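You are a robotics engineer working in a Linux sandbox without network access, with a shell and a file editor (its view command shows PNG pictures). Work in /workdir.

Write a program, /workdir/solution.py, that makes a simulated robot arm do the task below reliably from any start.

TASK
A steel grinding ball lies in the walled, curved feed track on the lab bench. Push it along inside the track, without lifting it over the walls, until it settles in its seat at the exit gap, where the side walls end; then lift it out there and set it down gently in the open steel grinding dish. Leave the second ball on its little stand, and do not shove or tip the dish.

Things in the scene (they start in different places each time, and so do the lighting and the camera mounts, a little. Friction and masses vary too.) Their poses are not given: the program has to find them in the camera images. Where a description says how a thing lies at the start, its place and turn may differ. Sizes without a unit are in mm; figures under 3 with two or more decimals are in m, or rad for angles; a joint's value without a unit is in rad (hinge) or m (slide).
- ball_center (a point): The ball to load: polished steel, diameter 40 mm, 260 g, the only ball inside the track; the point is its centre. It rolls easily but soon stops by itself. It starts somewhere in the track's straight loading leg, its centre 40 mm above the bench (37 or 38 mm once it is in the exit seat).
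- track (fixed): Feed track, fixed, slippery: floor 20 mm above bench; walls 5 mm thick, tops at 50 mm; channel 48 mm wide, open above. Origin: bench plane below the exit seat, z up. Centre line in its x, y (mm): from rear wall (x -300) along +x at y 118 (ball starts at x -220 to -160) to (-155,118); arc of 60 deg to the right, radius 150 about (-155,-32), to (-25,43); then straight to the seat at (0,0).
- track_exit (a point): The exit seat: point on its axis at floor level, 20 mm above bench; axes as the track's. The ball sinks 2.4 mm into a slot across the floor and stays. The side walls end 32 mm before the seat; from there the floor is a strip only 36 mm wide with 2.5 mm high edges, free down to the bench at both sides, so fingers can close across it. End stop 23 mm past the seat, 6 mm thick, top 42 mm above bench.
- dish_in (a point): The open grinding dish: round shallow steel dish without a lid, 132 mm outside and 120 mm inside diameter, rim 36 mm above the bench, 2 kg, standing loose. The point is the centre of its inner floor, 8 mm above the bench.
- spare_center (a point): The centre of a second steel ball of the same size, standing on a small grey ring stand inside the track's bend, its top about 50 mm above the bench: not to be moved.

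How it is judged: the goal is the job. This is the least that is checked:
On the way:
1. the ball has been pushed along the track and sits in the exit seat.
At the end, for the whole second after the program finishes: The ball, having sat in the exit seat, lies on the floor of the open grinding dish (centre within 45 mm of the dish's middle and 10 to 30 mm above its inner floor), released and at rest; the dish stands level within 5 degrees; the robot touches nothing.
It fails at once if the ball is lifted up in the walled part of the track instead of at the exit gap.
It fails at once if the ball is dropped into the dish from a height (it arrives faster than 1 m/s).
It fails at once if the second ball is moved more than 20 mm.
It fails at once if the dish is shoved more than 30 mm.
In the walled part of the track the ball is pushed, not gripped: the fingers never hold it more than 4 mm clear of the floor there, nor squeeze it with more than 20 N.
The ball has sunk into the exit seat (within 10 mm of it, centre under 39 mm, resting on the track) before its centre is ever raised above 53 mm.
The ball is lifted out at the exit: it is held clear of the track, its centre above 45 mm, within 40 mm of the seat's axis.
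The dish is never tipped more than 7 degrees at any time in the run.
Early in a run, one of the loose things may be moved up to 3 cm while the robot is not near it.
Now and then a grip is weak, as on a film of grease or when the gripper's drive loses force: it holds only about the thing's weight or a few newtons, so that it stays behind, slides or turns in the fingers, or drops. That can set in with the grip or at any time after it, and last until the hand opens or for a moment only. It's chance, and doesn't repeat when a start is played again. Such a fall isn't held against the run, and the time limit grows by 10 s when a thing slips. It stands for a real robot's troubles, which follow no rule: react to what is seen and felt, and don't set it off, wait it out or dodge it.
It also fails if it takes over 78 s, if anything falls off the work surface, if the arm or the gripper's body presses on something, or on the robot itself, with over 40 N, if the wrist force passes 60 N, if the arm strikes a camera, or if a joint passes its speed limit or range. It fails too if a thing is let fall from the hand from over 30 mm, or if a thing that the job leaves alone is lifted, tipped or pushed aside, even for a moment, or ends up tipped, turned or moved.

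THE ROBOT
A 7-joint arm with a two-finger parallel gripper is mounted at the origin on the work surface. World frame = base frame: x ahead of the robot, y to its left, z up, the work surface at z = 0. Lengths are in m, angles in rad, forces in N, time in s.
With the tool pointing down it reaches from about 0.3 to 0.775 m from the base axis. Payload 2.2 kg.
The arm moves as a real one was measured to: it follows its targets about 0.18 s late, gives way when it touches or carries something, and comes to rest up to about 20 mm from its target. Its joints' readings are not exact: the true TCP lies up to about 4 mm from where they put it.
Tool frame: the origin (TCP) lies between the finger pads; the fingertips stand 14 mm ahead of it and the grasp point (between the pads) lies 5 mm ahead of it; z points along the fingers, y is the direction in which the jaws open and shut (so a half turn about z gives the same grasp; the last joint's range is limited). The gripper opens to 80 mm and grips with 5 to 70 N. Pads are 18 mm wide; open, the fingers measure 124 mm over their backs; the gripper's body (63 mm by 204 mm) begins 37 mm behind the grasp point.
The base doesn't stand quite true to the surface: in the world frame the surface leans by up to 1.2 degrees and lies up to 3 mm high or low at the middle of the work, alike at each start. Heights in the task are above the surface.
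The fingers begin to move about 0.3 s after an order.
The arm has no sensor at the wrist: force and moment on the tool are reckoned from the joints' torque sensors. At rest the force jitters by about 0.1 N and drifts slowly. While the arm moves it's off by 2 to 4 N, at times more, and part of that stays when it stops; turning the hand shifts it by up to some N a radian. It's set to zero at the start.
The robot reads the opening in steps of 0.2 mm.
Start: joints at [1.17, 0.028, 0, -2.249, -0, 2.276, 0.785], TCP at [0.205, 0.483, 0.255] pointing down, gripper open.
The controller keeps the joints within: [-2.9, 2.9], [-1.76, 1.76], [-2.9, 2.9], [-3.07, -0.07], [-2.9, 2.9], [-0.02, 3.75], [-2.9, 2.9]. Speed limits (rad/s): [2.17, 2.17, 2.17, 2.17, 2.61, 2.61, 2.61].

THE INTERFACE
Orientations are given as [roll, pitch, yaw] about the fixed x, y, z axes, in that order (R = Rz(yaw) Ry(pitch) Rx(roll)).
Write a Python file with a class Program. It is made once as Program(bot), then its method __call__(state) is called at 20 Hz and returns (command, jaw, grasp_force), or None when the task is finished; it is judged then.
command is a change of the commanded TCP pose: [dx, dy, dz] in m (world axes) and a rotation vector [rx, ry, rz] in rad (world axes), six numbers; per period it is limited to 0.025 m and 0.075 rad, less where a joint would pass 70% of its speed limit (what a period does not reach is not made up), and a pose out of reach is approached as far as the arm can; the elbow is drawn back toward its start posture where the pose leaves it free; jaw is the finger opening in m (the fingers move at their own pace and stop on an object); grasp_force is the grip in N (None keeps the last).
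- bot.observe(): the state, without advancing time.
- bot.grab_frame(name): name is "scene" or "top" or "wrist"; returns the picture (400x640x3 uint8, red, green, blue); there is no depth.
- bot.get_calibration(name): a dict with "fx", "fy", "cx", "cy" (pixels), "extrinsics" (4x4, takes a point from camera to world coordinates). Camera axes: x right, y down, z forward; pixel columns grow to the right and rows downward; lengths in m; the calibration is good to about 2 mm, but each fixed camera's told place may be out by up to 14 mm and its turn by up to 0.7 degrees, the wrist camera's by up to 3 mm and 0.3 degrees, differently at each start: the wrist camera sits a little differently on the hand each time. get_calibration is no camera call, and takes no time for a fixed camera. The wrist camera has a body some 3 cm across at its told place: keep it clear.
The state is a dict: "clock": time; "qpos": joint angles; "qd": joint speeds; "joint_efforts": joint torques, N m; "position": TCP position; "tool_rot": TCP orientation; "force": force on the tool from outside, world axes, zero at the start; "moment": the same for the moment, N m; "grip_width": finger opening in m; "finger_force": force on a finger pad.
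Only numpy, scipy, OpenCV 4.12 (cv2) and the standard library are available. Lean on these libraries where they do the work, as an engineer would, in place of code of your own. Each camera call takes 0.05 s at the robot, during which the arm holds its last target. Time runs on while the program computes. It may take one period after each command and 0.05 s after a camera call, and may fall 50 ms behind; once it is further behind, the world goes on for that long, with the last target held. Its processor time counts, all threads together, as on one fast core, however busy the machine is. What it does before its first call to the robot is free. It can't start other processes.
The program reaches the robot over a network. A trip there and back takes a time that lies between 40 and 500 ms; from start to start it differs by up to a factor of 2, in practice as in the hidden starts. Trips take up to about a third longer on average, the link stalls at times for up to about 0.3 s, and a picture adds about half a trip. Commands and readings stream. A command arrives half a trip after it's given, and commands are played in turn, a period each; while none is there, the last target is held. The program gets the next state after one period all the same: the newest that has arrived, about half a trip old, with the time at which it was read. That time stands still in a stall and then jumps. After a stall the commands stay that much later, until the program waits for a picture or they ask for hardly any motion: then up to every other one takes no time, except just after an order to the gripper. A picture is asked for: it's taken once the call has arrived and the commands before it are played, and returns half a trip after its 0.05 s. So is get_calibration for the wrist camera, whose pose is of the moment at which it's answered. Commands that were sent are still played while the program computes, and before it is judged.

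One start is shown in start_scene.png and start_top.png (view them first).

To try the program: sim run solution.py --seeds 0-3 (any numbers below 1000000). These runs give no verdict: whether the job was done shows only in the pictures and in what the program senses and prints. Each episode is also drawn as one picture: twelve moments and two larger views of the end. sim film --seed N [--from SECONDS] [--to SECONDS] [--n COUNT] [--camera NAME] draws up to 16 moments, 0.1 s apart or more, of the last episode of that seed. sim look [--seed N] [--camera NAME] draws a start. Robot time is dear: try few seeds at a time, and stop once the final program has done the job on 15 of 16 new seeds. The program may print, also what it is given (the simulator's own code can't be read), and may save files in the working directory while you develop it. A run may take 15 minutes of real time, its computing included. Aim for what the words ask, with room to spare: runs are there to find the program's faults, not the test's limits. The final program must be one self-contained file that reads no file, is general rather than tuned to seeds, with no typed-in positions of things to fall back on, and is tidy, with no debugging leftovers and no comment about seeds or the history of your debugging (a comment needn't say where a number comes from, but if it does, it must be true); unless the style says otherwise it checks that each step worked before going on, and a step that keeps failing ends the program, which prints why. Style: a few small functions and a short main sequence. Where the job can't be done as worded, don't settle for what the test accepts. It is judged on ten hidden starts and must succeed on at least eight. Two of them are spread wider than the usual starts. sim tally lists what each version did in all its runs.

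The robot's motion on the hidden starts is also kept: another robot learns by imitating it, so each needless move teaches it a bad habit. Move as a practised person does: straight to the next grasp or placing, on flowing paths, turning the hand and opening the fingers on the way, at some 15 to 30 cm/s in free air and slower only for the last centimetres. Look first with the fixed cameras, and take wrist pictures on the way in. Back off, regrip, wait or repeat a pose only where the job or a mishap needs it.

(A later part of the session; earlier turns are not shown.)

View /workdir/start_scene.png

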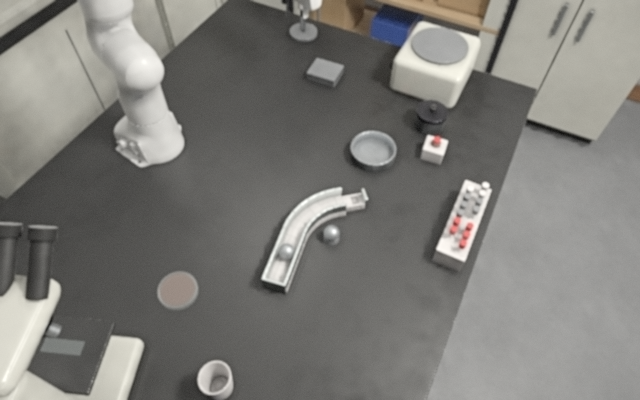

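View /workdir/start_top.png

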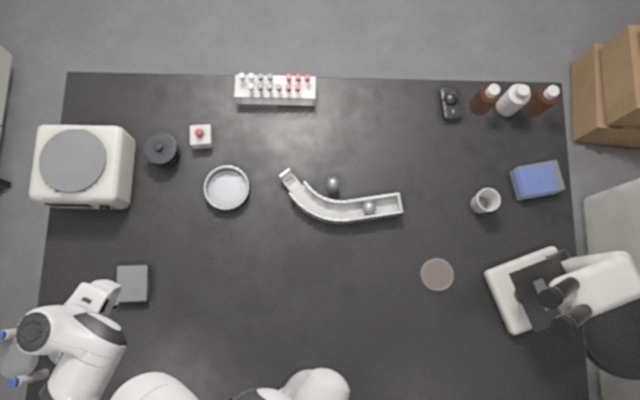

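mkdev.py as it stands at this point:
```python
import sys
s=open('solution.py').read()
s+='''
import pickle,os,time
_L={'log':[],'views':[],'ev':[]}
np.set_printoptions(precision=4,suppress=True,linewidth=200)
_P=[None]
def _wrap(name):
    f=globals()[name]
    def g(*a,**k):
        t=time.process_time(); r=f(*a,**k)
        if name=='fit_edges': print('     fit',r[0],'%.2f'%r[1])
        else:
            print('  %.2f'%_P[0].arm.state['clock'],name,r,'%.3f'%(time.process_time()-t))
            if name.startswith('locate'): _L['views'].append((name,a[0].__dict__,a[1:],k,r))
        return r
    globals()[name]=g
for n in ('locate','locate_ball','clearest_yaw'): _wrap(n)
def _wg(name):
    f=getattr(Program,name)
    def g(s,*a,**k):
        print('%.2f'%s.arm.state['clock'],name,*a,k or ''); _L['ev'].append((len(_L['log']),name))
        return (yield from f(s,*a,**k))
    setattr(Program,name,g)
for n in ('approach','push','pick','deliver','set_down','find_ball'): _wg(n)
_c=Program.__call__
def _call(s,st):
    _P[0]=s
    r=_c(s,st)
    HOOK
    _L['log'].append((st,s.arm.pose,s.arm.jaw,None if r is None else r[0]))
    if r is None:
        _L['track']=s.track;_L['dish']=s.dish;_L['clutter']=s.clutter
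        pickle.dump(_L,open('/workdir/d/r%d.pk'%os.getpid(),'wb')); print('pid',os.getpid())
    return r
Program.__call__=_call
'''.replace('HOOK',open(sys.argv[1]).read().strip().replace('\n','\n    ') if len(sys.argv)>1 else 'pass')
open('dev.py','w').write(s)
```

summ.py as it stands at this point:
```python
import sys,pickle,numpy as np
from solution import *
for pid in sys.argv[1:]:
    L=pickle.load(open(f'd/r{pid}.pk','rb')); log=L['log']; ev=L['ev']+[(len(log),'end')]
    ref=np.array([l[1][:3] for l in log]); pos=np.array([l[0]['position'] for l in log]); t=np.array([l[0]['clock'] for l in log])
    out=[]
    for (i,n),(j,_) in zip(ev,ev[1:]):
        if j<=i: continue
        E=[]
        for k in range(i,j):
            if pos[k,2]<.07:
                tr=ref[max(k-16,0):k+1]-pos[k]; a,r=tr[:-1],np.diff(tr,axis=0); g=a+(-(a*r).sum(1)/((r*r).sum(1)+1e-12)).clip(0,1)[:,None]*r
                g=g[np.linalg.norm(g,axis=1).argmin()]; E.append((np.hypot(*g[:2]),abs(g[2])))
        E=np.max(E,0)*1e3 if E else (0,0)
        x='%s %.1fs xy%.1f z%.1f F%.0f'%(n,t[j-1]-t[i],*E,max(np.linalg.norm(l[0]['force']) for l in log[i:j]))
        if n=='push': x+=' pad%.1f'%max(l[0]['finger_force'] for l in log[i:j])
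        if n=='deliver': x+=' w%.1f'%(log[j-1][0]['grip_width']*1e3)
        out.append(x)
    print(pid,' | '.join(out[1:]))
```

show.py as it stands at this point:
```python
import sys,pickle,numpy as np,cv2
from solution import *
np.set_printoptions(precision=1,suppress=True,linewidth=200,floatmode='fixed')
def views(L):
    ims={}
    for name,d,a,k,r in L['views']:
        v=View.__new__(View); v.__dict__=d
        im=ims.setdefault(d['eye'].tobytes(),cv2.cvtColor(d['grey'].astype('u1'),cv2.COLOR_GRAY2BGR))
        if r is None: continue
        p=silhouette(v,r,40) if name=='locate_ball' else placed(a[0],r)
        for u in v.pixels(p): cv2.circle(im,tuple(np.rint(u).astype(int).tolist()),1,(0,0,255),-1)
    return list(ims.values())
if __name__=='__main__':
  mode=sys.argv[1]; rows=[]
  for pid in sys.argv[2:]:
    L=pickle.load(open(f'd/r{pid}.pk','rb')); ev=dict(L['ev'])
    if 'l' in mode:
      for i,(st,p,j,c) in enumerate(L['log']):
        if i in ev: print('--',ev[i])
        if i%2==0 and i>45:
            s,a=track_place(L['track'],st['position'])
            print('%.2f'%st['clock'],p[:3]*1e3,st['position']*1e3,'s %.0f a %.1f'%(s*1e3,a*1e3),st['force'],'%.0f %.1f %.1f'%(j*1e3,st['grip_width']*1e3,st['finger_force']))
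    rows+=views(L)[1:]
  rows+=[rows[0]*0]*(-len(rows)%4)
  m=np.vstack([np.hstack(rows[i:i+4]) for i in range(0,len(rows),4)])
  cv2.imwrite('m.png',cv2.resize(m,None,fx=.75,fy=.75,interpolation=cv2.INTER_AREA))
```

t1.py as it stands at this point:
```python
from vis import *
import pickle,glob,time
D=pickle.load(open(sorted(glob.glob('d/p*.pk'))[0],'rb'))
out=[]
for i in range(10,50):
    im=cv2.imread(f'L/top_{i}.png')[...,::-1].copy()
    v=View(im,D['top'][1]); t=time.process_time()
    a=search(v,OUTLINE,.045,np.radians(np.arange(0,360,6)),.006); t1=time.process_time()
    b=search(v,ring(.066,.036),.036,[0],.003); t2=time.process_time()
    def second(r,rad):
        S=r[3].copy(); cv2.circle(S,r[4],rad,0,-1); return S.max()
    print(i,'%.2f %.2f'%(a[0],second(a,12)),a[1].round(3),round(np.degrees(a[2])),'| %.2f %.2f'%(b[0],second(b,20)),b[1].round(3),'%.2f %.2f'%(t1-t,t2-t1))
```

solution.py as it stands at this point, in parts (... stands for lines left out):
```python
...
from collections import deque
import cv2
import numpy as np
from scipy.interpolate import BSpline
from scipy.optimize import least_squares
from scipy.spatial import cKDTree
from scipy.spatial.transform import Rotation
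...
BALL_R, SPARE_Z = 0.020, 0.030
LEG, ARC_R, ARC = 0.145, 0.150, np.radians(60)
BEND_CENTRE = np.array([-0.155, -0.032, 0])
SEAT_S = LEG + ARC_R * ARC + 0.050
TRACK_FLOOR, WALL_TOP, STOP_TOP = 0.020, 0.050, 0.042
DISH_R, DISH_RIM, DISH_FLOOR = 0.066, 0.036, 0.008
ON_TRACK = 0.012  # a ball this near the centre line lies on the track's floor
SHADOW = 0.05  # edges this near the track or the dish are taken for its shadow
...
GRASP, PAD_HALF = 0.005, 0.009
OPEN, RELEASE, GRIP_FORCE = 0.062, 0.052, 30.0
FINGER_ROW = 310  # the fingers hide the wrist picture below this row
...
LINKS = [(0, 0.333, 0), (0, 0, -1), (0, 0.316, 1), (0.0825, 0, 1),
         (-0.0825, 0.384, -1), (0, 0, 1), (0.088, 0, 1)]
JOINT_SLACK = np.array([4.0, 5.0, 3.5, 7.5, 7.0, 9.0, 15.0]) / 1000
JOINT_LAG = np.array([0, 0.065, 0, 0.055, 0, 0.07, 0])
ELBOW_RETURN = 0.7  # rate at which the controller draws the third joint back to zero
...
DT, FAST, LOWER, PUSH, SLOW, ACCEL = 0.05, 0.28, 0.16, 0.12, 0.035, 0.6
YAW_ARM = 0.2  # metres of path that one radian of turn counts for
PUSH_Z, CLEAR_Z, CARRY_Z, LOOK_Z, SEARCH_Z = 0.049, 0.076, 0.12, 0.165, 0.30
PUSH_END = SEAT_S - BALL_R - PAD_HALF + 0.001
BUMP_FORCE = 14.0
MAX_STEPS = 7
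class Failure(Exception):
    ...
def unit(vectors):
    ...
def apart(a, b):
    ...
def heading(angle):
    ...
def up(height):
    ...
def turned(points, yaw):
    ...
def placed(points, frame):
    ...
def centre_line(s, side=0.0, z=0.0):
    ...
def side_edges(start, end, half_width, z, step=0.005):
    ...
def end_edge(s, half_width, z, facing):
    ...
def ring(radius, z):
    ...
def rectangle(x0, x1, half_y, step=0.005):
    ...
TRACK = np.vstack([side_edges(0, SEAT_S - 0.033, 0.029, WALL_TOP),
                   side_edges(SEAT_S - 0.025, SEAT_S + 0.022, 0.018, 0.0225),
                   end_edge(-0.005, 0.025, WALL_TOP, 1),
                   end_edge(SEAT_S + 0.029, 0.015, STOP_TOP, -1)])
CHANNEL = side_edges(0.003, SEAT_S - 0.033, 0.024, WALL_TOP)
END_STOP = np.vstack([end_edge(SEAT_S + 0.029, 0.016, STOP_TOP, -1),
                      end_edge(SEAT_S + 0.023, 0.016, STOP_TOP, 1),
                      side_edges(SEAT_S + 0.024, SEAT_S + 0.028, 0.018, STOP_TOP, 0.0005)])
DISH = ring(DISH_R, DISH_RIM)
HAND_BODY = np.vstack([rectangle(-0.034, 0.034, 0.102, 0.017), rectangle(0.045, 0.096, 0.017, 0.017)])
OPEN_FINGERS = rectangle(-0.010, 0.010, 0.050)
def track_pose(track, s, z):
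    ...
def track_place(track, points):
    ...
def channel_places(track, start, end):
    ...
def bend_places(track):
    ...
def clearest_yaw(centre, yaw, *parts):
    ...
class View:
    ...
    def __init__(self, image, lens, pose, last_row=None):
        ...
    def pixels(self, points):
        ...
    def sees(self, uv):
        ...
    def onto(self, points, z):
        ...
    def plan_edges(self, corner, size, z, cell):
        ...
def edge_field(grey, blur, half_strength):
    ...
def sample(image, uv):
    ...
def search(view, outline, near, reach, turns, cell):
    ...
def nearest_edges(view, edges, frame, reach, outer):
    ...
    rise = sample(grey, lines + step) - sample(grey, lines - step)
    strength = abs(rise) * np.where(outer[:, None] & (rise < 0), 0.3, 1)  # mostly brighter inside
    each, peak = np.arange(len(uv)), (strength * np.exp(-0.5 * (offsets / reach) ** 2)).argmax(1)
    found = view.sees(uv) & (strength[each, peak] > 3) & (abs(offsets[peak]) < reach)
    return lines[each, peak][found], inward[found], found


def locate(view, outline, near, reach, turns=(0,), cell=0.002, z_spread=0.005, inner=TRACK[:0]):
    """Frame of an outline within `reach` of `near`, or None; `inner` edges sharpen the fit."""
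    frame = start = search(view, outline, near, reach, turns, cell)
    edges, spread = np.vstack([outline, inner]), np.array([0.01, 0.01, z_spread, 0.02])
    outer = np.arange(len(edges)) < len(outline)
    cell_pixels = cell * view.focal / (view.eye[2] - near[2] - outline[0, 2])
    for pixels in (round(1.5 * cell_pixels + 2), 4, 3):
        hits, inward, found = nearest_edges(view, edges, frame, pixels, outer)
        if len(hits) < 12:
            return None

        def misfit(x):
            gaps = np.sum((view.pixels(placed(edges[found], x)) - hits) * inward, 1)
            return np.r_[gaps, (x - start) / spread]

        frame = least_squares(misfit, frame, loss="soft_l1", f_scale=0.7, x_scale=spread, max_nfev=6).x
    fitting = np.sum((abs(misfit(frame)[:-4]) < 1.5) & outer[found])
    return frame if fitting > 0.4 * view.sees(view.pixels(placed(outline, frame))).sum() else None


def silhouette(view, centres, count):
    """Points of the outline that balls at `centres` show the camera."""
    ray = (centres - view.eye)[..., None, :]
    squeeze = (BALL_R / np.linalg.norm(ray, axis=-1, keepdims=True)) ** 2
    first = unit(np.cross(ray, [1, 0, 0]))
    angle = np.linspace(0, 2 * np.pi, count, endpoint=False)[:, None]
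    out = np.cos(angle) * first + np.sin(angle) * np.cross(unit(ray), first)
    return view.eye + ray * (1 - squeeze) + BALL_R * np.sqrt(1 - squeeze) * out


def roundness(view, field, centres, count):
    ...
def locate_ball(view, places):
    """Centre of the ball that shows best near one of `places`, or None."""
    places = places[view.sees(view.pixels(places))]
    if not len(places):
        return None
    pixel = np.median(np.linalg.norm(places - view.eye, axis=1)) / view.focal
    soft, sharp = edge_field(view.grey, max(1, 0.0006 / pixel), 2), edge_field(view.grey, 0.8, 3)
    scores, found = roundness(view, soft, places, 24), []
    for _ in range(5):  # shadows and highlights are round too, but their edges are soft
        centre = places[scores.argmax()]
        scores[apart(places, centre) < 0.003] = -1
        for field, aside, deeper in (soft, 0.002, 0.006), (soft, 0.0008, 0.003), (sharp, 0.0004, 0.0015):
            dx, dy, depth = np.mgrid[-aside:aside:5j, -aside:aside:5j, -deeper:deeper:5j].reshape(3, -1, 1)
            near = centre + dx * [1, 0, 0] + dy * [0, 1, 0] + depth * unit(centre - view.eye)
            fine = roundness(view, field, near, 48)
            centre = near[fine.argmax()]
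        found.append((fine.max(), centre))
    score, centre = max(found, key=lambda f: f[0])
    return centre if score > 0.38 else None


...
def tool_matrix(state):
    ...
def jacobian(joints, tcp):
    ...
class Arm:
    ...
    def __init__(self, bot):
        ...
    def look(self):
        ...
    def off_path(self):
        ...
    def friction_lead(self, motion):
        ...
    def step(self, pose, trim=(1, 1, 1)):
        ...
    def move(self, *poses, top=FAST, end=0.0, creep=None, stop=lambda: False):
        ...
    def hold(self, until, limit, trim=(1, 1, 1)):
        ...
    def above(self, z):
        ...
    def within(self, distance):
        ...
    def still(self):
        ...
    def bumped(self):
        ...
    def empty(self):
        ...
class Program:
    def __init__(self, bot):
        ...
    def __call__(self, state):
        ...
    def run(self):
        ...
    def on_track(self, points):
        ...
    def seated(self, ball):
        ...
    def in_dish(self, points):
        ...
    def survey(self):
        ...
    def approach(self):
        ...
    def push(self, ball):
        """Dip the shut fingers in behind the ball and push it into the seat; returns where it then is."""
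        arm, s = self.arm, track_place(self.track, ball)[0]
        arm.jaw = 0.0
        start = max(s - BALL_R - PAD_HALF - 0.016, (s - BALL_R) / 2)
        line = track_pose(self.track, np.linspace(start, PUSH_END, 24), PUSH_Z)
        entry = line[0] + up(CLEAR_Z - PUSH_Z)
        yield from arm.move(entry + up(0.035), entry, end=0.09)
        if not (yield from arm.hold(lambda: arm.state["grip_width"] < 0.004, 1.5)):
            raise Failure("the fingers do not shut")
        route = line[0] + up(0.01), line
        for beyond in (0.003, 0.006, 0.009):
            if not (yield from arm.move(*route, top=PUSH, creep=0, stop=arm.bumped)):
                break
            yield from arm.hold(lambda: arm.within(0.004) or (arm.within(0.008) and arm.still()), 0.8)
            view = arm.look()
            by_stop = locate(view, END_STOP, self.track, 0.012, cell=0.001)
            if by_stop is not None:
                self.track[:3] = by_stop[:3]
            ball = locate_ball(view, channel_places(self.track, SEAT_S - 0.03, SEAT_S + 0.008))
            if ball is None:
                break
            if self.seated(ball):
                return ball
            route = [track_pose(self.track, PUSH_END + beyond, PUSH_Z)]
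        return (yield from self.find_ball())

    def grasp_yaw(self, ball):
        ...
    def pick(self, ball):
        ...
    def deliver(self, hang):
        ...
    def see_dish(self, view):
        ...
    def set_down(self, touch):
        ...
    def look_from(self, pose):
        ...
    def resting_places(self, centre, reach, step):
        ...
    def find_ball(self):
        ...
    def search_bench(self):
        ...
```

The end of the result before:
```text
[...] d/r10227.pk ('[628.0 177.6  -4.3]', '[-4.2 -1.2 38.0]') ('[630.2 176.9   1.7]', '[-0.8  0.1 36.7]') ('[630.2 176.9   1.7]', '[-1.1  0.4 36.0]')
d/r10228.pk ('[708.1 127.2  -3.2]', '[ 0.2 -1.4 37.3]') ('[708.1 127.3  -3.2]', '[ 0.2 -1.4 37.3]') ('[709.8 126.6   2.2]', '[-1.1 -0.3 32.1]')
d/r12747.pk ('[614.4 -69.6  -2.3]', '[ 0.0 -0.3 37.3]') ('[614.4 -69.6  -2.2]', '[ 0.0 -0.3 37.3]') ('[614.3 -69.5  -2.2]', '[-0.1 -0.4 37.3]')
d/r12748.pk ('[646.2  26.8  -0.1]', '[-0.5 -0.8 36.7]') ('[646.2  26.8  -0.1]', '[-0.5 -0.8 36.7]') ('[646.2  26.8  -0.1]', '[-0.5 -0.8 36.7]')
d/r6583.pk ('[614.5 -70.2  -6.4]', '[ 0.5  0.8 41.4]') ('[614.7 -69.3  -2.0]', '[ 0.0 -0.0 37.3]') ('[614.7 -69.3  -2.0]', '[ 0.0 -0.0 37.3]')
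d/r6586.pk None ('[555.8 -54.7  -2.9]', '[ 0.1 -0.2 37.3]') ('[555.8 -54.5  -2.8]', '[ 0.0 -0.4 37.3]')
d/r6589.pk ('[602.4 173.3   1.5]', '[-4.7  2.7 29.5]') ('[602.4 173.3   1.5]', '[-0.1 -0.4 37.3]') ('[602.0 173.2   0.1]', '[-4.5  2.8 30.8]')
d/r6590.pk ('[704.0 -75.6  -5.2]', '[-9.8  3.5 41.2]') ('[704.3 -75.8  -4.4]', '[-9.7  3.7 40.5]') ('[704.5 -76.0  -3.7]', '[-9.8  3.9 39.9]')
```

```bash
cd /workdir; python3 - <<'E'
s=open('solution.py').read()
def rep(a,b):
    global s
    assert s.count(a)==1,a
    s=s.replace(a,b)
rep("0.012, cell=0.001)","0.014, cell=0.001)")
rep("for pixels in (round(1.5 * cell_pixels + 2), 4, 3):","for pixels in (round(first_reach * cell_pixels + 2), round(cell_pixels + 2), 3):")
rep("first_reach","2.5")
rep("""        centre = places[scores.argmax()]
""","""        centre = place = places[scores.argmax()]
""")
rep("fine = roundness(view, field, near, 48)","fine = roundness(view, field, near, 48) - 1500 * (near[:, 2] - place[2]) ** 2")
rep("score > 0.38","score > 0.36")
open('solution.py','w').write(s)
E
cat > reg.py <<'E'
import pickle,glob,time
from solution import *
import solution
np.set_printoptions(precision=1,suppress=True,linewidth=250,floatmode='fixed')
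for f in sorted(glob.glob('d/r*.pk')):
  V=pickle.load(open(f,'rb'))['views']
  for name,d,a,k,r in V:
    v=View.__new__(View); v.__dict__=d; v.grey=v.grey[:d.get('last_row')]
    if name=='locate' and k.get('cell')==.001:
        out=[]
        for dz in (-.005,-.002,0,.002,.005):
            x=locate(v,END_STOP,a[1]+[.004,-.003,dz,0],.014,cell=.001)
            b=None if x is None else locate_ball(v,channel_places(x,SEAT_S-.03,SEAT_S+.008))
            out.append(None if b is None else '%.1f'%(x[2]*1e3)+str(turned(b-x[:3],ARC-x[3])*1e3))
        print(f,*out)
    if name=='locate' and 'inner' in k:
        X=np.array([locate(v,TRACK,a[1]+[.004,-.003,dz,0],.04,(-3,0,3),inner=CHANNEL) for dz in (-.007,0,.007)])
        B=np.array([locate_ball(v,channel_places(x,BALL_R,LEG+.06)) for x in X]); t=time.process_time(); S=locate_ball(v,bend_places(X[1]))
        print('     track',(X[1]-r)*1e3,np.ptp(X,axis=0)*1e3,'ball',np.ptp(B,axis=0)*1e3,(B[1,2]-X[1,2])*1e3//1,'spare',S is not None and turned(S-X[1,:3],-X[1,3])*1e3,'%.3f'%(time.process_time()-t))
    if name=='locate' and len(a[0])==72 and v.eye[2]<1:
        X=[locate(v,DISH,a[1]+[.01,-.02,dz,0],.05) for dz in (-.008,0,.008)]
        print('     dish',[None if x is None else str(x[:3]*1e3) for x in X])
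E
python3 reg.py; python3 - <<'E'
import pickle,glob
from solution import *
D=pickle.load(open(sorted(glob.glob('d/p*.pk'))[0],'rb'))
class B:
    def observe(s): return D['st']
    def get_calibration(s,n): return D[n][1]
    def grab_frame(s,n): return s.im
for i in range(10,50):
    b=B(); b.im=cv2.imread(f'L/top_{i}.png')[...,::-1].copy()
    p=Program(b); p.survey(); y0=p.track[3]-ARC
    print('%.0f>%.0f'%(np.degrees(y0),np.degrees(clearest_yaw(p.dish,y0,(HAND_BODY,p.clutter,.03)))),end=' ')
E
```

```text
     track [ 0.1  0.2  0.3 -0.3] [0.1 0.4 0.6 0.4] ball [0.1 0.2 0.6] 36.0 spare [-130.6   40.7   29.3] 0.025
d/r10225.pk -3.9[-0.3 -0.3 36.6] -3.9[-0.3 -0.3 36.6] -3.8[-0.3 -0.3 36.6] -3.8[-0.3 -0.3 36.6] -3.8[-0.3 -0.4 36.6]
     dish [None, '[420.9 190.2  -4.3]', '[425.0 190.4  -0.9]']
     track [-0.0  0.0  0.1  0.1] [0.2 0.4 0.6 1.3] ball [0.0 0.2 0.4] 38.0 spare [-137.3   30.9   27.3] 0.026
d/r10227.pk -4.5[ 0.5 -0.6 42.6] 1.6[-0.7  0.3 36.7] 1.7[-1.1  0.4 36.0] 1.7[-1.1  0.4 36.0] 1.7[-0.8  0.1 36.7]
     dish [None, '[606.2 344.1   3.0]', '[606.2 344.3   3.2]']
     track [ 0.0  0.0 -0.1 -0.1] [0.2 0.7 1.0 0.2] ball [0.2 0.4 0.8] 37.0 spare [-138.2   39.2   28.6] 0.023
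d/r10228.pk -3.2[ 0.2 -1.4 37.3] -3.2[ 0.2 -1.4 37.3] -3.2[ 0.2 -1.4 37.3] -3.2[ 0.2 -1.4 37.3] None
     dish ['[490.0 383.5  -4.7]', '[490.4 383.6   2.0]', '[490.4 383.6   2.1]']
     track [-0.1 -0.3 -0.3  0.9] [0.2 0.4 0.5 1.1] ball [0.1 0.1 0.5] 37.0 spare [-133.7   29.6   25.9] 0.023
d/r12747.pk -2.3[ 0.0 -0.3 37.3] -2.3[ 0.0 -0.3 37.3] -2.2[ 0.0 -0.3 37.3] -2.2[ 0.0 -0.3 37.3] -2.2[-0.1 -0.4 37.3]
     dish ['[519.1 237.7  -1.7]', '[519.1 237.7  -1.7]', '[519.1 237.7  -1.7]']
     dish [None, '[517.2 244.4  -0.9]', '[517.6 244.5  -0.9]']
     track [ 0.6  0.5  0.5 -2.3] [0.1 0.1 0.1 0.4] ball [0.1 0.4 0.7] 36.0 spare [-127.8   15.1   25.4] 0.020
d/r12748.pk -0.3[-0.5 -0.8 36.7] -0.1[-0.5 -0.8 36.7] -0.1[-0.5 -0.8 36.7] -0.0[-0.5 -0.8 36.7] -0.2[-0.5 -0.8 36.7]
     dish ['[372.4 241.5   0.4]', '[372.4 241.5   0.3]', '[372.4 241.5   0.4]']
     dish ['[364.9 251.3  -3.0]', '[367.2 248.5  -2.2]', '[367.1 248.8  -3.5]']
     track [-0.0  0.0 -0.0  0.2] [10.8  0.7 17.9 52.8] ball [ 0.9 11.8 19.3] 37.0 spare [-133.7   29.6   25.9] 0.020
d/r6583.pk -5.5[ 0.6  0.7 40.7] -6.4[ 0.5  0.3 41.4] -2.0[ 0.0 -0.0 37.3] -2.0[ 0.0 -0.0 37.3] -2.0[ 0.1  0.2 37.3]
     dish ['[503.1 247.4 -14.9]', '[514.6 245.4   0.9]', '[514.6 245.4   0.9]']
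     track [-0.0  0.1  0.3  0.1] [0.5 0.3 0.4 2.0] ball [0.1 0.3 0.4] 38.0 spare [-126.7   35.2   25.9] 0.020
d/r6586.pk -8.5[-3.9 -0.3 36.6] -2.9[ 0.1 -0.2 37.3] -2.9[ 0.1 -0.2 37.3] -2.9[ 0.1 -0.2 37.3] 1.4[-0.3  0.2 33.3]
     dish ['[505.8 340.4  -1.2]', '[505.8 340.5  -1.2]', '[505.5 340.6  -1.4]']
     track [ 0.2  0.5  0.9 -0.7] [1.4 1.9 4.4 8.1] ball [0.2 1.1 3.0] 37.0 spare [-122.9   38.4   30.0] 0.019
d/r6589.pk 1.5[-0.2 -0.4 37.3] 1.5[-0.4 -0.4 36.7] 1.5[-0.4 -0.4 36.7] 1.5[-0.2 -0.4 37.3] 1.2[-0.2 -0.4 37.3]
     dish ['[409.4 249.0   4.9]', '[409.4 249.0   4.7]', '[409.3 249.0   4.8]']
     track [ 0.1  0.2  0.2 -0.4] [0.0 0.1 0.1 0.2] ball [0.0 0.0 0.1] 37.0 spare False 0.018
d/r6590.pk -3.7[-9.8  3.9 39.9] -3.5[-9.8  3.9 39.9] -3.5[-9.8  3.9 39.9] -3.5[-9.8  3.9 39.9] -3.1[-10.0   4.1  39.3]
     dish [None, '[424.5 190.0  -1.2]', '[422.3 188.8  -2.5]']
8>28 6>6 11>-19 14>14 33>33 5>5 18>18 16>16 6>-9 7>7 22>22 9>9 28>28 7>7 21>21 19>19 27>2 14>14 5>25 15>15 27>27 19>19 17>17 12>12 26>26 38>78 18>43 30>30 25>30 16>36 8>38 33>33 27>27 33>28 39>29 33>33 26>26 10>10 27>27 27>-18
```

```bash
cd /workdir; python3 - <<'E'
s=open('solution.py').read()
a=s.index("def locate(view"); b=s.index("def silhouette")
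s=s[:a]+'''def refine(view, outline, inner, start, reaches, z_spread):
    """Draw the edges onto those of the picture; returns the share that fits, and the frame."""
    edges, spread = np.vstack([outline, inner]), np.array([0.01, 0.01, z_spread, 0.02])
    frame, outer = start, np.arange(len(edges)) < len(outline)
    for reach in reaches:
        hits, inward, found = nearest_edges(view, edges, frame, round(reach), outer)
        if len(hits) < 12:
            return 0.0, frame

        def misfit(x):
            gaps = np.sum((view.pixels(placed(edges[found], x)) - hits) * inward, 1)
            return np.r_[gaps, (x - start) / spread]

        frame = least_squares(misfit, frame, loss="soft_l1", f_scale=0.7, x_scale=spread, max_nfev=6).x
    fitting = np.sum((abs(misfit(frame)[:-4]) < 1.5) & outer[found])
    return fitting / max(view.sees(view.pixels(placed(outline, frame))).sum(), 1), frame


def locate(view, outline, near, reach, turns=(0,), cell=0.002, z_spread=0.005, inner=TRACK[:0]):
    """Frame of an outline within `reach` of `near`, or None; `inner` edges sharpen the fit."""
    pixels, fits = cell * view.focal / (view.eye[2] - near[2] - outline[0, 2]), []
    for height in (0, z_spread, -z_spread):
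        start = search(view, outline, near + up(height), reach, turns, cell)
        fits.append(refine(view, outline, inner, start, (1.5 * pixels + 2, pixels + 1.5, 3), z_spread))
        if fits[-1][0] > 0.93:
            break
    share, frame = max(fits, key=lambda f: f[0])
    return frame if share > 0.4 else None


'''+s[b:]
open('solution.py','w').write(s)
E
python3 reg.py
```

```text
     track [ 0.0  0.1  0.1 -0.0] [0.0 0.6 0.7 0.0] ball [0.0 0.1 0.3] 37.0 spare [-130.4   40.7   29.3] 0.023
d/r10225.pk -3.9[-0.3 -0.3 36.6] -3.9[-0.3 -0.3 36.6] -3.8[-0.3 -0.3 36.6] -3.8[-0.3 -0.3 36.6] -3.9[-0.3 -0.3 36.6]
     dish ['[421.0 190.5  -4.2]', '[420.9 190.3  -4.2]', '[425.0 190.4  -0.8]']
     track [ 0.0  0.0 -0.0 -0.2] [0.3 0.4 0.3 1.5] ball [0.1 0.1 0.5] 38.0 spare [-137.3   30.8   27.3] 0.023
d/r10227.pk 1.7[-1.1  0.4 36.0] 1.5[-0.7  0.3 36.7] 1.7[-1.1  0.4 36.0] 1.7[-0.8  0.1 36.7] 1.7[-1.1  0.4 36.0]
     dish ['[606.2 344.1   3.1]', '[606.3 344.2   3.1]', '[606.2 344.2   3.2]']
     track [ 0.0 -0.0  0.0 -0.1] [0.1 0.3 0.7 0.4] ball [0.1 0.0 0.5] 37.0 spare [-138.4   39.2   27.9] 0.025
d/r10228.pk -3.2[ 0.2 -1.4 37.3] -3.2[ 0.6 -1.4 38.0] -3.2[ 0.6 -1.4 38.0] -2.9[ 0.2 -1.4 37.3] -3.2[ 0.6 -1.4 38.0]
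     dish ['[490.4 383.5   2.0]', '[490.4 383.6   2.0]', '[490.4 383.5   2.0]']
     track [-0.2 -0.5 -0.6  1.1] [0.1 0.1 0.0 0.4] ball [0.1 0.0 0.0] 37.0 spare [-133.4   29.5   25.9] 0.020
d/r12747.pk -2.2[ 0.0 -0.3 37.3] -2.2[ 0.0 -0.3 37.3] -2.2[ 0.0 -0.3 37.3] -2.2[ 0.0 -0.3 37.3] -2.2[ 0.0 -0.3 37.3]
     dish ['[519.1 237.7  -1.8]', '[519.1 237.7  -1.7]', '[519.2 237.7  -1.6]']
     dish ['[517.0 244.4  -1.1]', '[517.2 244.4  -0.9]', '[517.1 244.5  -0.7]']
     track [ 0.5  0.5  0.6 -2.1] [0.5 0.3 0.3 1.7] ball [0.0 0.3 0.5] 37.0 spare [-127.8   15.1   25.4] 0.022
d/r12748.pk -0.2[-0.5 -0.8 36.7] -0.0[-0.5 -0.8 36.7] -0.1[-0.5 -0.8 36.7] -0.1[-0.5 -0.8 36.7] -0.2[-0.5 -0.8 36.7]
     dish ['[372.4 241.5   0.3]', '[372.3 241.5   0.3]', '[372.4 241.5   0.3]']
     dish ['[367.2 248.5  -2.2]', '[367.2 248.3  -2.0]', '[367.1 248.3  -1.9]']
     track [-0.1 -0.0 -0.0  0.4] [0.4 0.4 0.8 2.9] ball [0.0 0.4 0.8] 37.0 spare [-133.5   29.7   25.9] 0.024
d/r6583.pk -2.0[ 0.0 -0.0 37.3] -2.0[ 0.0 -0.0 37.3] -2.0[ 0.0 -0.0 37.3] -2.0[ 0.0 -0.0 37.3] -2.0[ 0.0 -0.0 37.3]
     dish ['[515.1 245.3  -1.9]', '[514.7 245.4   0.9]', '[514.6 245.4   0.9]']
     track [ 0.1  0.0 -0.0 -0.3] [0.3 0.4 0.3 1.0] ball [0.1 0.2 0.3] 38.0 spare [-126.7   35.2   25.9] 0.023
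d/r6586.pk -2.9[ 0.1 -0.2 37.3] -2.9[ 0.1 -0.2 37.3] -2.9[ 0.1 -0.2 37.3] -2.9[ 0.1 -0.2 37.3] -2.9[ 0.1 -0.2 37.3]
     dish ['[505.7 340.6  -1.3]', '[505.8 340.5  -1.2]', '[505.7 340.6  -1.3]']
     track [ 0.5  0.3  0.2 -2.1] [0.9 0.8 1.5 4.7] ball [0.3 0.5 1.5] 37.0 spare [-123.0   38.3   30.0] 0.022
d/r6589.pk 1.5[-0.4 -0.4 36.7] 1.5[-0.4 -0.4 36.7] 1.5[-0.4 -0.4 36.7] 1.5[-0.2 -0.4 37.3] 1.2[-0.2 -0.4 37.3]
     dish ['[409.3 249.0   4.8]', '[409.5 249.0   4.8]', '[409.4 249.0   4.8]']
     track [ 0.0  0.0 -0.1 -0.1] [0.1 0.3 0.4 0.4] ball [0.0 0.1 0.4] 38.0 spare False 0.024
d/r6590.pk -3.6[-9.8  3.9 39.9] -3.5[-9.8  3.9 39.9] -3.5[-9.8  3.9 39.9] -3.5[-9.8  3.9 39.9] -3.6[-9.8  4.0 39.9]
     dish ['[420.0 181.6 -24.5]', '[424.6 190.5  -1.5]', '[420.7 190.2  -4.6]']
```

```bash
cd /workdir; rm -f out.txt; for c in "0 100" "4 101" "7 102"; do set -- $c; sed "s/DROP/$1/" hook.txt > h.txt; python3 mkdev.py h.txt && python3 -m py_compile dev.py && sim run dev.py --seeds $2 >> out.txt; done; cat out.txt; P=$(grep ' pid' out.txt | awk '{print $2}'); python3 summ.py $P; python3 show.py v $P
```

View /workdir/m.png

```text
seed 100: stopped at 9.88 s: the program stopped with an error, or used up its computing time (9.88 s, 0.35 s of it while the program computed)
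  peaks (forces smoothed over 0.04 s; joint_speed as a share of its limit): {'wrist_N': 1.39, 'joint_speed': 0.32}
  printed:
    Traceback (most recent call last):
      File "/workdir/dev.py", line 697, in _call
        if len(_L['log'])-_L['ev'][-1][0]>=0 and s.arm.holding() and not _L.get('dropped'): r=(r[0],.045,r[2])
                                                 ^^^^^^^^^^^^^
    AttributeError: 'Arm' object has no attribute 'holding'
      0.03 locate [ 0.697  -0.0445  0.      1.1813] 0.222
      0.03 locate [0.5393 0.3032 0.     0.0003] 0.032
    0.03 approach 
      3.56 locate [ 0.7045 -0.0403 -0.0026  1.154 ] 0.022
      3.56 locate_ball None 0.032
      4.09 locate [ 0.7074 -0.038   0.0024  1.1447] 0.042
      4.09 locate_ball [ 0.5327 -0.137   0.0404] 0.024
      4.09 locate_ball [ 0.6289 -0.1445  0.031 ] 0.020
    4.09 push [ 0.5311 -0.1365  0.0404] 
      7.96 locate [ 0.7021 -0.0275 -0.0027  1.1788] 0.007
      7.96 locate_ball [ 0.7035 -0.0293  0.0353] 0.020
    7.96 pick [ 0.7035 -0.0293  0.0353] 
    9.86 deliver {'hang': np.float64(0.003660206254120245)}
      9.86 clearest_yaw 0.134055254760298 0.000
seed 100 drawn, picture: /workdir/pics/film_18_100.png
1 run
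seed 101: stopped at 10.12 s: the program stopped with an error, or used up its computing time (10.12 s, 0.28 s of it while the program computed)
  peaks (forces smoothed over 0.04 s; joint_speed as a share of its limit): {'wrist_N': 1.58, 'joint_speed': 0.41}
  printed:
    Traceback (most recent call last):
      File "/workdir/dev.py", line 697, in _call
        if len(_L['log'])-_L['ev'][-1][0]>=4 and s.arm.holding() and not _L.get('dropped'): r=(r[0],.045,r[2])
                                                 ^^^^^^^^^^^^^
    AttributeError: 'Arm' object has no attribute 'holding'
      0.05 locate [0.6047 0.0744 0.     1.5067] 0.208
      0.05 locate [0.5314 0.3287 0.     0.0011] 0.032
    0.05 approach 
      3.40 locate [ 0.6079  0.0659 -0.002   1.4856] 0.016
      3.40 locate_ball [ 0.4728 -0.1269  0.036 ] 0.024
      3.40 locate_ball [ 0.578  -0.0526  0.0225] 0.020
    3.40 push [ 0.4731 -0.1268  0.036 ] 
      7.84 locate [0.6037 0.0755 0.0002 1.5063] 0.008
      7.84 locate_ball [0.6032 0.0758 0.0369] 0.020
    7.84 pick [0.6032 0.0758 0.0369] 
    9.89 deliver {'hang': np.float64(0.003076573756676422)}
      9.89 clearest_yaw 0.45948975641446643 0.003
seed 101 drawn, picture: /workdir/pics/film_19_101.png
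1 run
seed 102: stopped at 9.50 s: the program stopped with an error, or used up its computing time (9.5 s, 0.27 s of it while the program computed)
  peaks (forces smoothed over 0.04 s; joint_speed as a share of its limit): {'wrist_N': 3.37, 'joint_speed': 0.37}
  printed:
    Traceback (most recent call last):
      File "/workdir/dev.py", line 697, in _call
        if len(_L['log'])-_L['ev'][-1][0]>=7 and s.arm.holding() and not _L.get('dropped'): r=(r[0],.045,r[2])
                                                 ^^^^^^^^^^^^^
    AttributeError: 'Arm' object has no attribute 'holding'
      0.03 locate [0.6015 0.0806 0.     1.3343] 0.218
      0.03 locate [0.6557 0.2744 0.     0.0012] 0.032
    0.03 approach 
      3.11 locate [ 0.591   0.0627 -0.003   1.3083] 0.020
      3.11 locate_ball [ 0.4301 -0.0802  0.035 ] 0.024
      3.11 locate_ball [ 0.539  -0.0482  0.0249] 0.024
    3.11 push [ 0.43   -0.0804  0.035 ] 
      7.13 locate [ 0.5881  0.0707 -0.0034  1.3354] 0.008
      7.13 locate_ball [0.5861 0.0699 0.0294] 0.020
    7.13 pick [0.5861 0.0699 0.0294] 
    9.13 deliver {'hang': np.float64(0.0029537936617031677)}
      9.13 clearest_yaw 0.28712860034735477 0.003
seed 102 drawn, picture: /workdir/pics/film_20_102.png
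1 run
Traceback (most recent call last):
  File "/workdir/show.py", line 24, in <module>
    rows+=[rows[0]*0]*(-len(rows)%4)
           ~~~~^^^
IndexError: list index out of range
```

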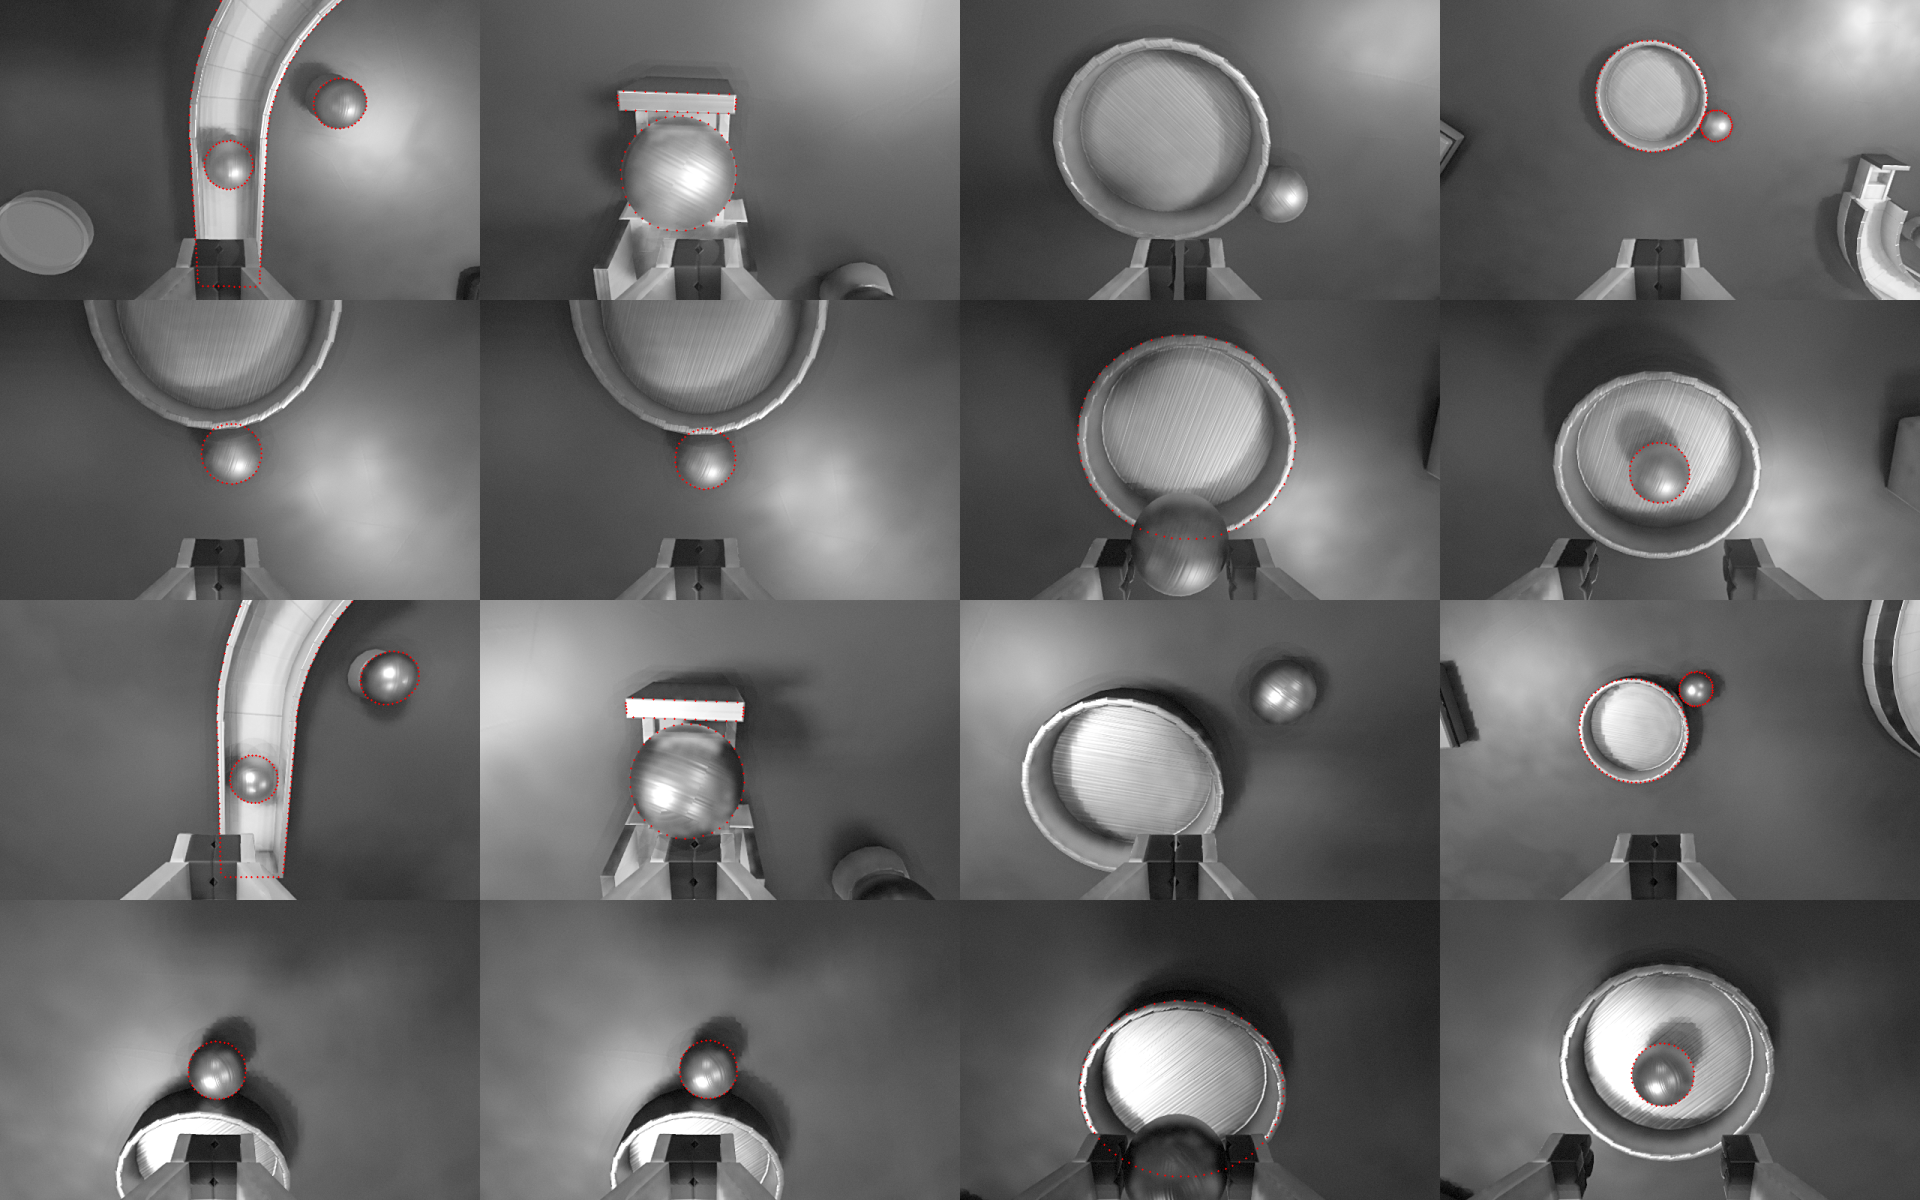

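```bash
cd /workdir; sed -i 's/s.arm.holding()/not s.arm.empty()/' hook.txt; rm -f out.txt; for c in "0 100" "5 102"; do set -- $c; sed "s/DROP/$1/" hook.txt > h.txt; python3 mkdev.py h.txt && python3 -m py_compile dev.py && sim run dev.py --seeds $2 >> out.txt; done; cat out.txt; P=$(grep ' pid' out.txt | awk '{print $2}'); python3 summ.py $P; python3 show.py v $P
```

View /workdir/m.png

```text
seed 100: ran (24.07 s, 0.68 s of it while the program computed)
  peaks (forces smoothed over 0.04 s; joint_speed as a share of its limit): {'wrist_N': 5.18, 'joint_speed': 0.32}
  printed:
      0.03 locate [ 0.697  -0.0445  0.      1.1813] 0.228
      0.03 locate [0.5393 0.3032 0.     0.0003] 0.028
    0.03 approach 
      3.55 locate [ 0.7046 -0.0402 -0.0027  1.1537] 0.022
      3.55 locate_ball None 0.028
      4.08 locate [ 0.7074 -0.0379  0.0025  1.1449] 0.035
      4.08 locate_ball [ 0.5328 -0.1371  0.0405] 0.020
      4.08 locate_ball [ 0.6295 -0.1444  0.0311] 0.024
    4.08 push [ 0.5312 -0.1366  0.0405] 
      7.95 locate [ 0.7021 -0.0275 -0.0029  1.1783] 0.014
      7.95 locate_ball [ 0.7036 -0.0292  0.0351] 0.016
    7.95 pick [ 0.7036 -0.0292  0.0351] 
    9.85 deliver {'hang': np.float64(0.0036638159915806726)}
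      9.85 clearest_yaw 0.134055254760298 0.004
    10.90 find_ball 
      11.64 locate None 0.010
      11.64 locate_ball None 0.052
      13.10 locate [ 0.5417  0.3186 -0.0128  0.0102] 0.010
      13.10 locate_ball [ 0.704  -0.0363  0.0364] 0.096
      15.39 locate None 0.005
      15.39 locate_ball [ 0.7013 -0.0297  0.0337] 0.036
    15.39 pick [ 0.7013 -0.0297  0.0337] 
    17.09 deliver {'hang': np.float64(0.005909610409761054)}
      17.09 clearest_yaw 0.134055254760298 0.004
      19.27 locate [ 0.5435  0.3234  0.0014 -0.1871] 0.011
      19.27 clearest_yaw 0.134055254760298 0.004
    19.27 set_down [0.5435 0.3234 0.0365 0.1341] 
    21.27 find_ball 
      22.66 locate [ 0.5443  0.3208  0.0001 -0.0003] 0.007
      22.66 locate_ball [0.5447 0.3212 0.0278] 0.040
    Done: the ball lies in the dish.
    pid 17133
seed 100 drawn, picture: /workdir/pics/film_21_100.png
1 run
seed 102: ran (30.62 s, 1.62 s of it while the program computed)
  peaks (forces smoothed over 0.04 s; joint_speed as a share of its limit): {'wrist_N': 4.06, 'joint_speed': 0.43}
  printed:
      0.03 locate [0.6015 0.0806 0.     1.3343] 0.236
      0.03 locate [0.6557 0.2744 0.     0.0012] 0.028
    0.03 approach 
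      3.11 locate [ 0.5912  0.0633 -0.0026  1.3072] 0.022
      3.11 locate_ball [ 0.4303 -0.0795  0.0354] 0.027
      3.11 locate_ball [ 0.5393 -0.0476  0.0253] 0.024
    3.11 push [ 0.4302 -0.0796  0.0354] 
      7.13 locate [ 0.5882  0.0707 -0.0031  1.3367] 0.007
      7.13 locate_ball None 0.020
    7.13 find_ball 
      8.40 locate None 0.010
      8.40 locate_ball None 0.040
      9.87 locate [ 0.6456  0.2545 -0.0091  0.0139] 0.010
      9.87 locate_ball [0.5906 0.0616 0.0346] 0.108
      11.74 locate None 0.008
      11.74 locate_ball [0.5884 0.0687 0.0322] 0.040
    11.74 pick [0.5884 0.0687 0.0322] 
    14.09 deliver {'hang': np.float64(0.006500739577231636)}
      14.09 clearest_yaw 0.28712860034735477 0.002
    15.39 find_ball 
      16.11 locate [ 0.6425  0.2599 -0.0044  0.037 ] 0.017
      16.11 locate_ball None 0.036
      17.52 locate [ 0.6456  0.2529 -0.0075 -0.0004] 0.007
      17.52 locate_ball None 0.100
      19.03 locate [ 0.6451  0.2535 -0.0084  0.0086] 0.008
      19.03 locate_ball [0.5944 0.0697 0.0362] 0.104
      20.85 locate None 0.008
      20.85 locate_ball None 0.044
      22.75 locate [ 0.6456  0.255  -0.0111  0.0138] 0.011
      22.75 locate_ball [0.606  0.0638 0.0354] 0.103
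      24.58 locate None 0.009
      24.58 locate_ball None 0.040
      26.05 locate [ 0.645   0.2552 -0.0121  0.0165] 0.009
      26.05 locate_ball [0.5979 0.0633 0.0139] 0.103
      27.63 locate None 0.009
      27.63 locate_ball None 0.040
      29.05 locate [ 0.645   0.2552 -0.0119  0.0133] 0.007
      29.05 locate_ball [0.6047 0.0628 0.0354] 0.121
      29.05 clearest_yaw 0.28712860034735477 0.008
    Stopped: the ball does not come to rest in view.
    pid 18430
seed 102 drawn, picture: /workdir/pics/film_22_102.png
1 run
17133 push 3.8s xy4.3 z1.9 F5 pad0.5 | pick 2.0s xy5.8 z3.9 F5 | deliver 1.0s xy5.0 z0.0 F6 w35.0 | find_ball 4.2s xy0.0 z0.0 F7 | pick 1.8s xy2.3 z1.8 F6 | deliver 2.0s xy2.1 z1.4 F6 w38.8 | set_down 2.1s xy9.6 z3.4 F12 | find_ball 1.2s xy5.2 z5.1 F6
18430 push 3.9s xy4.7 z2.1 F4 pad0.4 | find_ball 4.6s xy3.2 z1.7 F4 | pick 2.4s xy5.0 z3.5 F3 | deliver 1.2s xy2.0 z2.0 F6 w33.4 | find_ball 13.5s xy0.0 z0.0 F5
```

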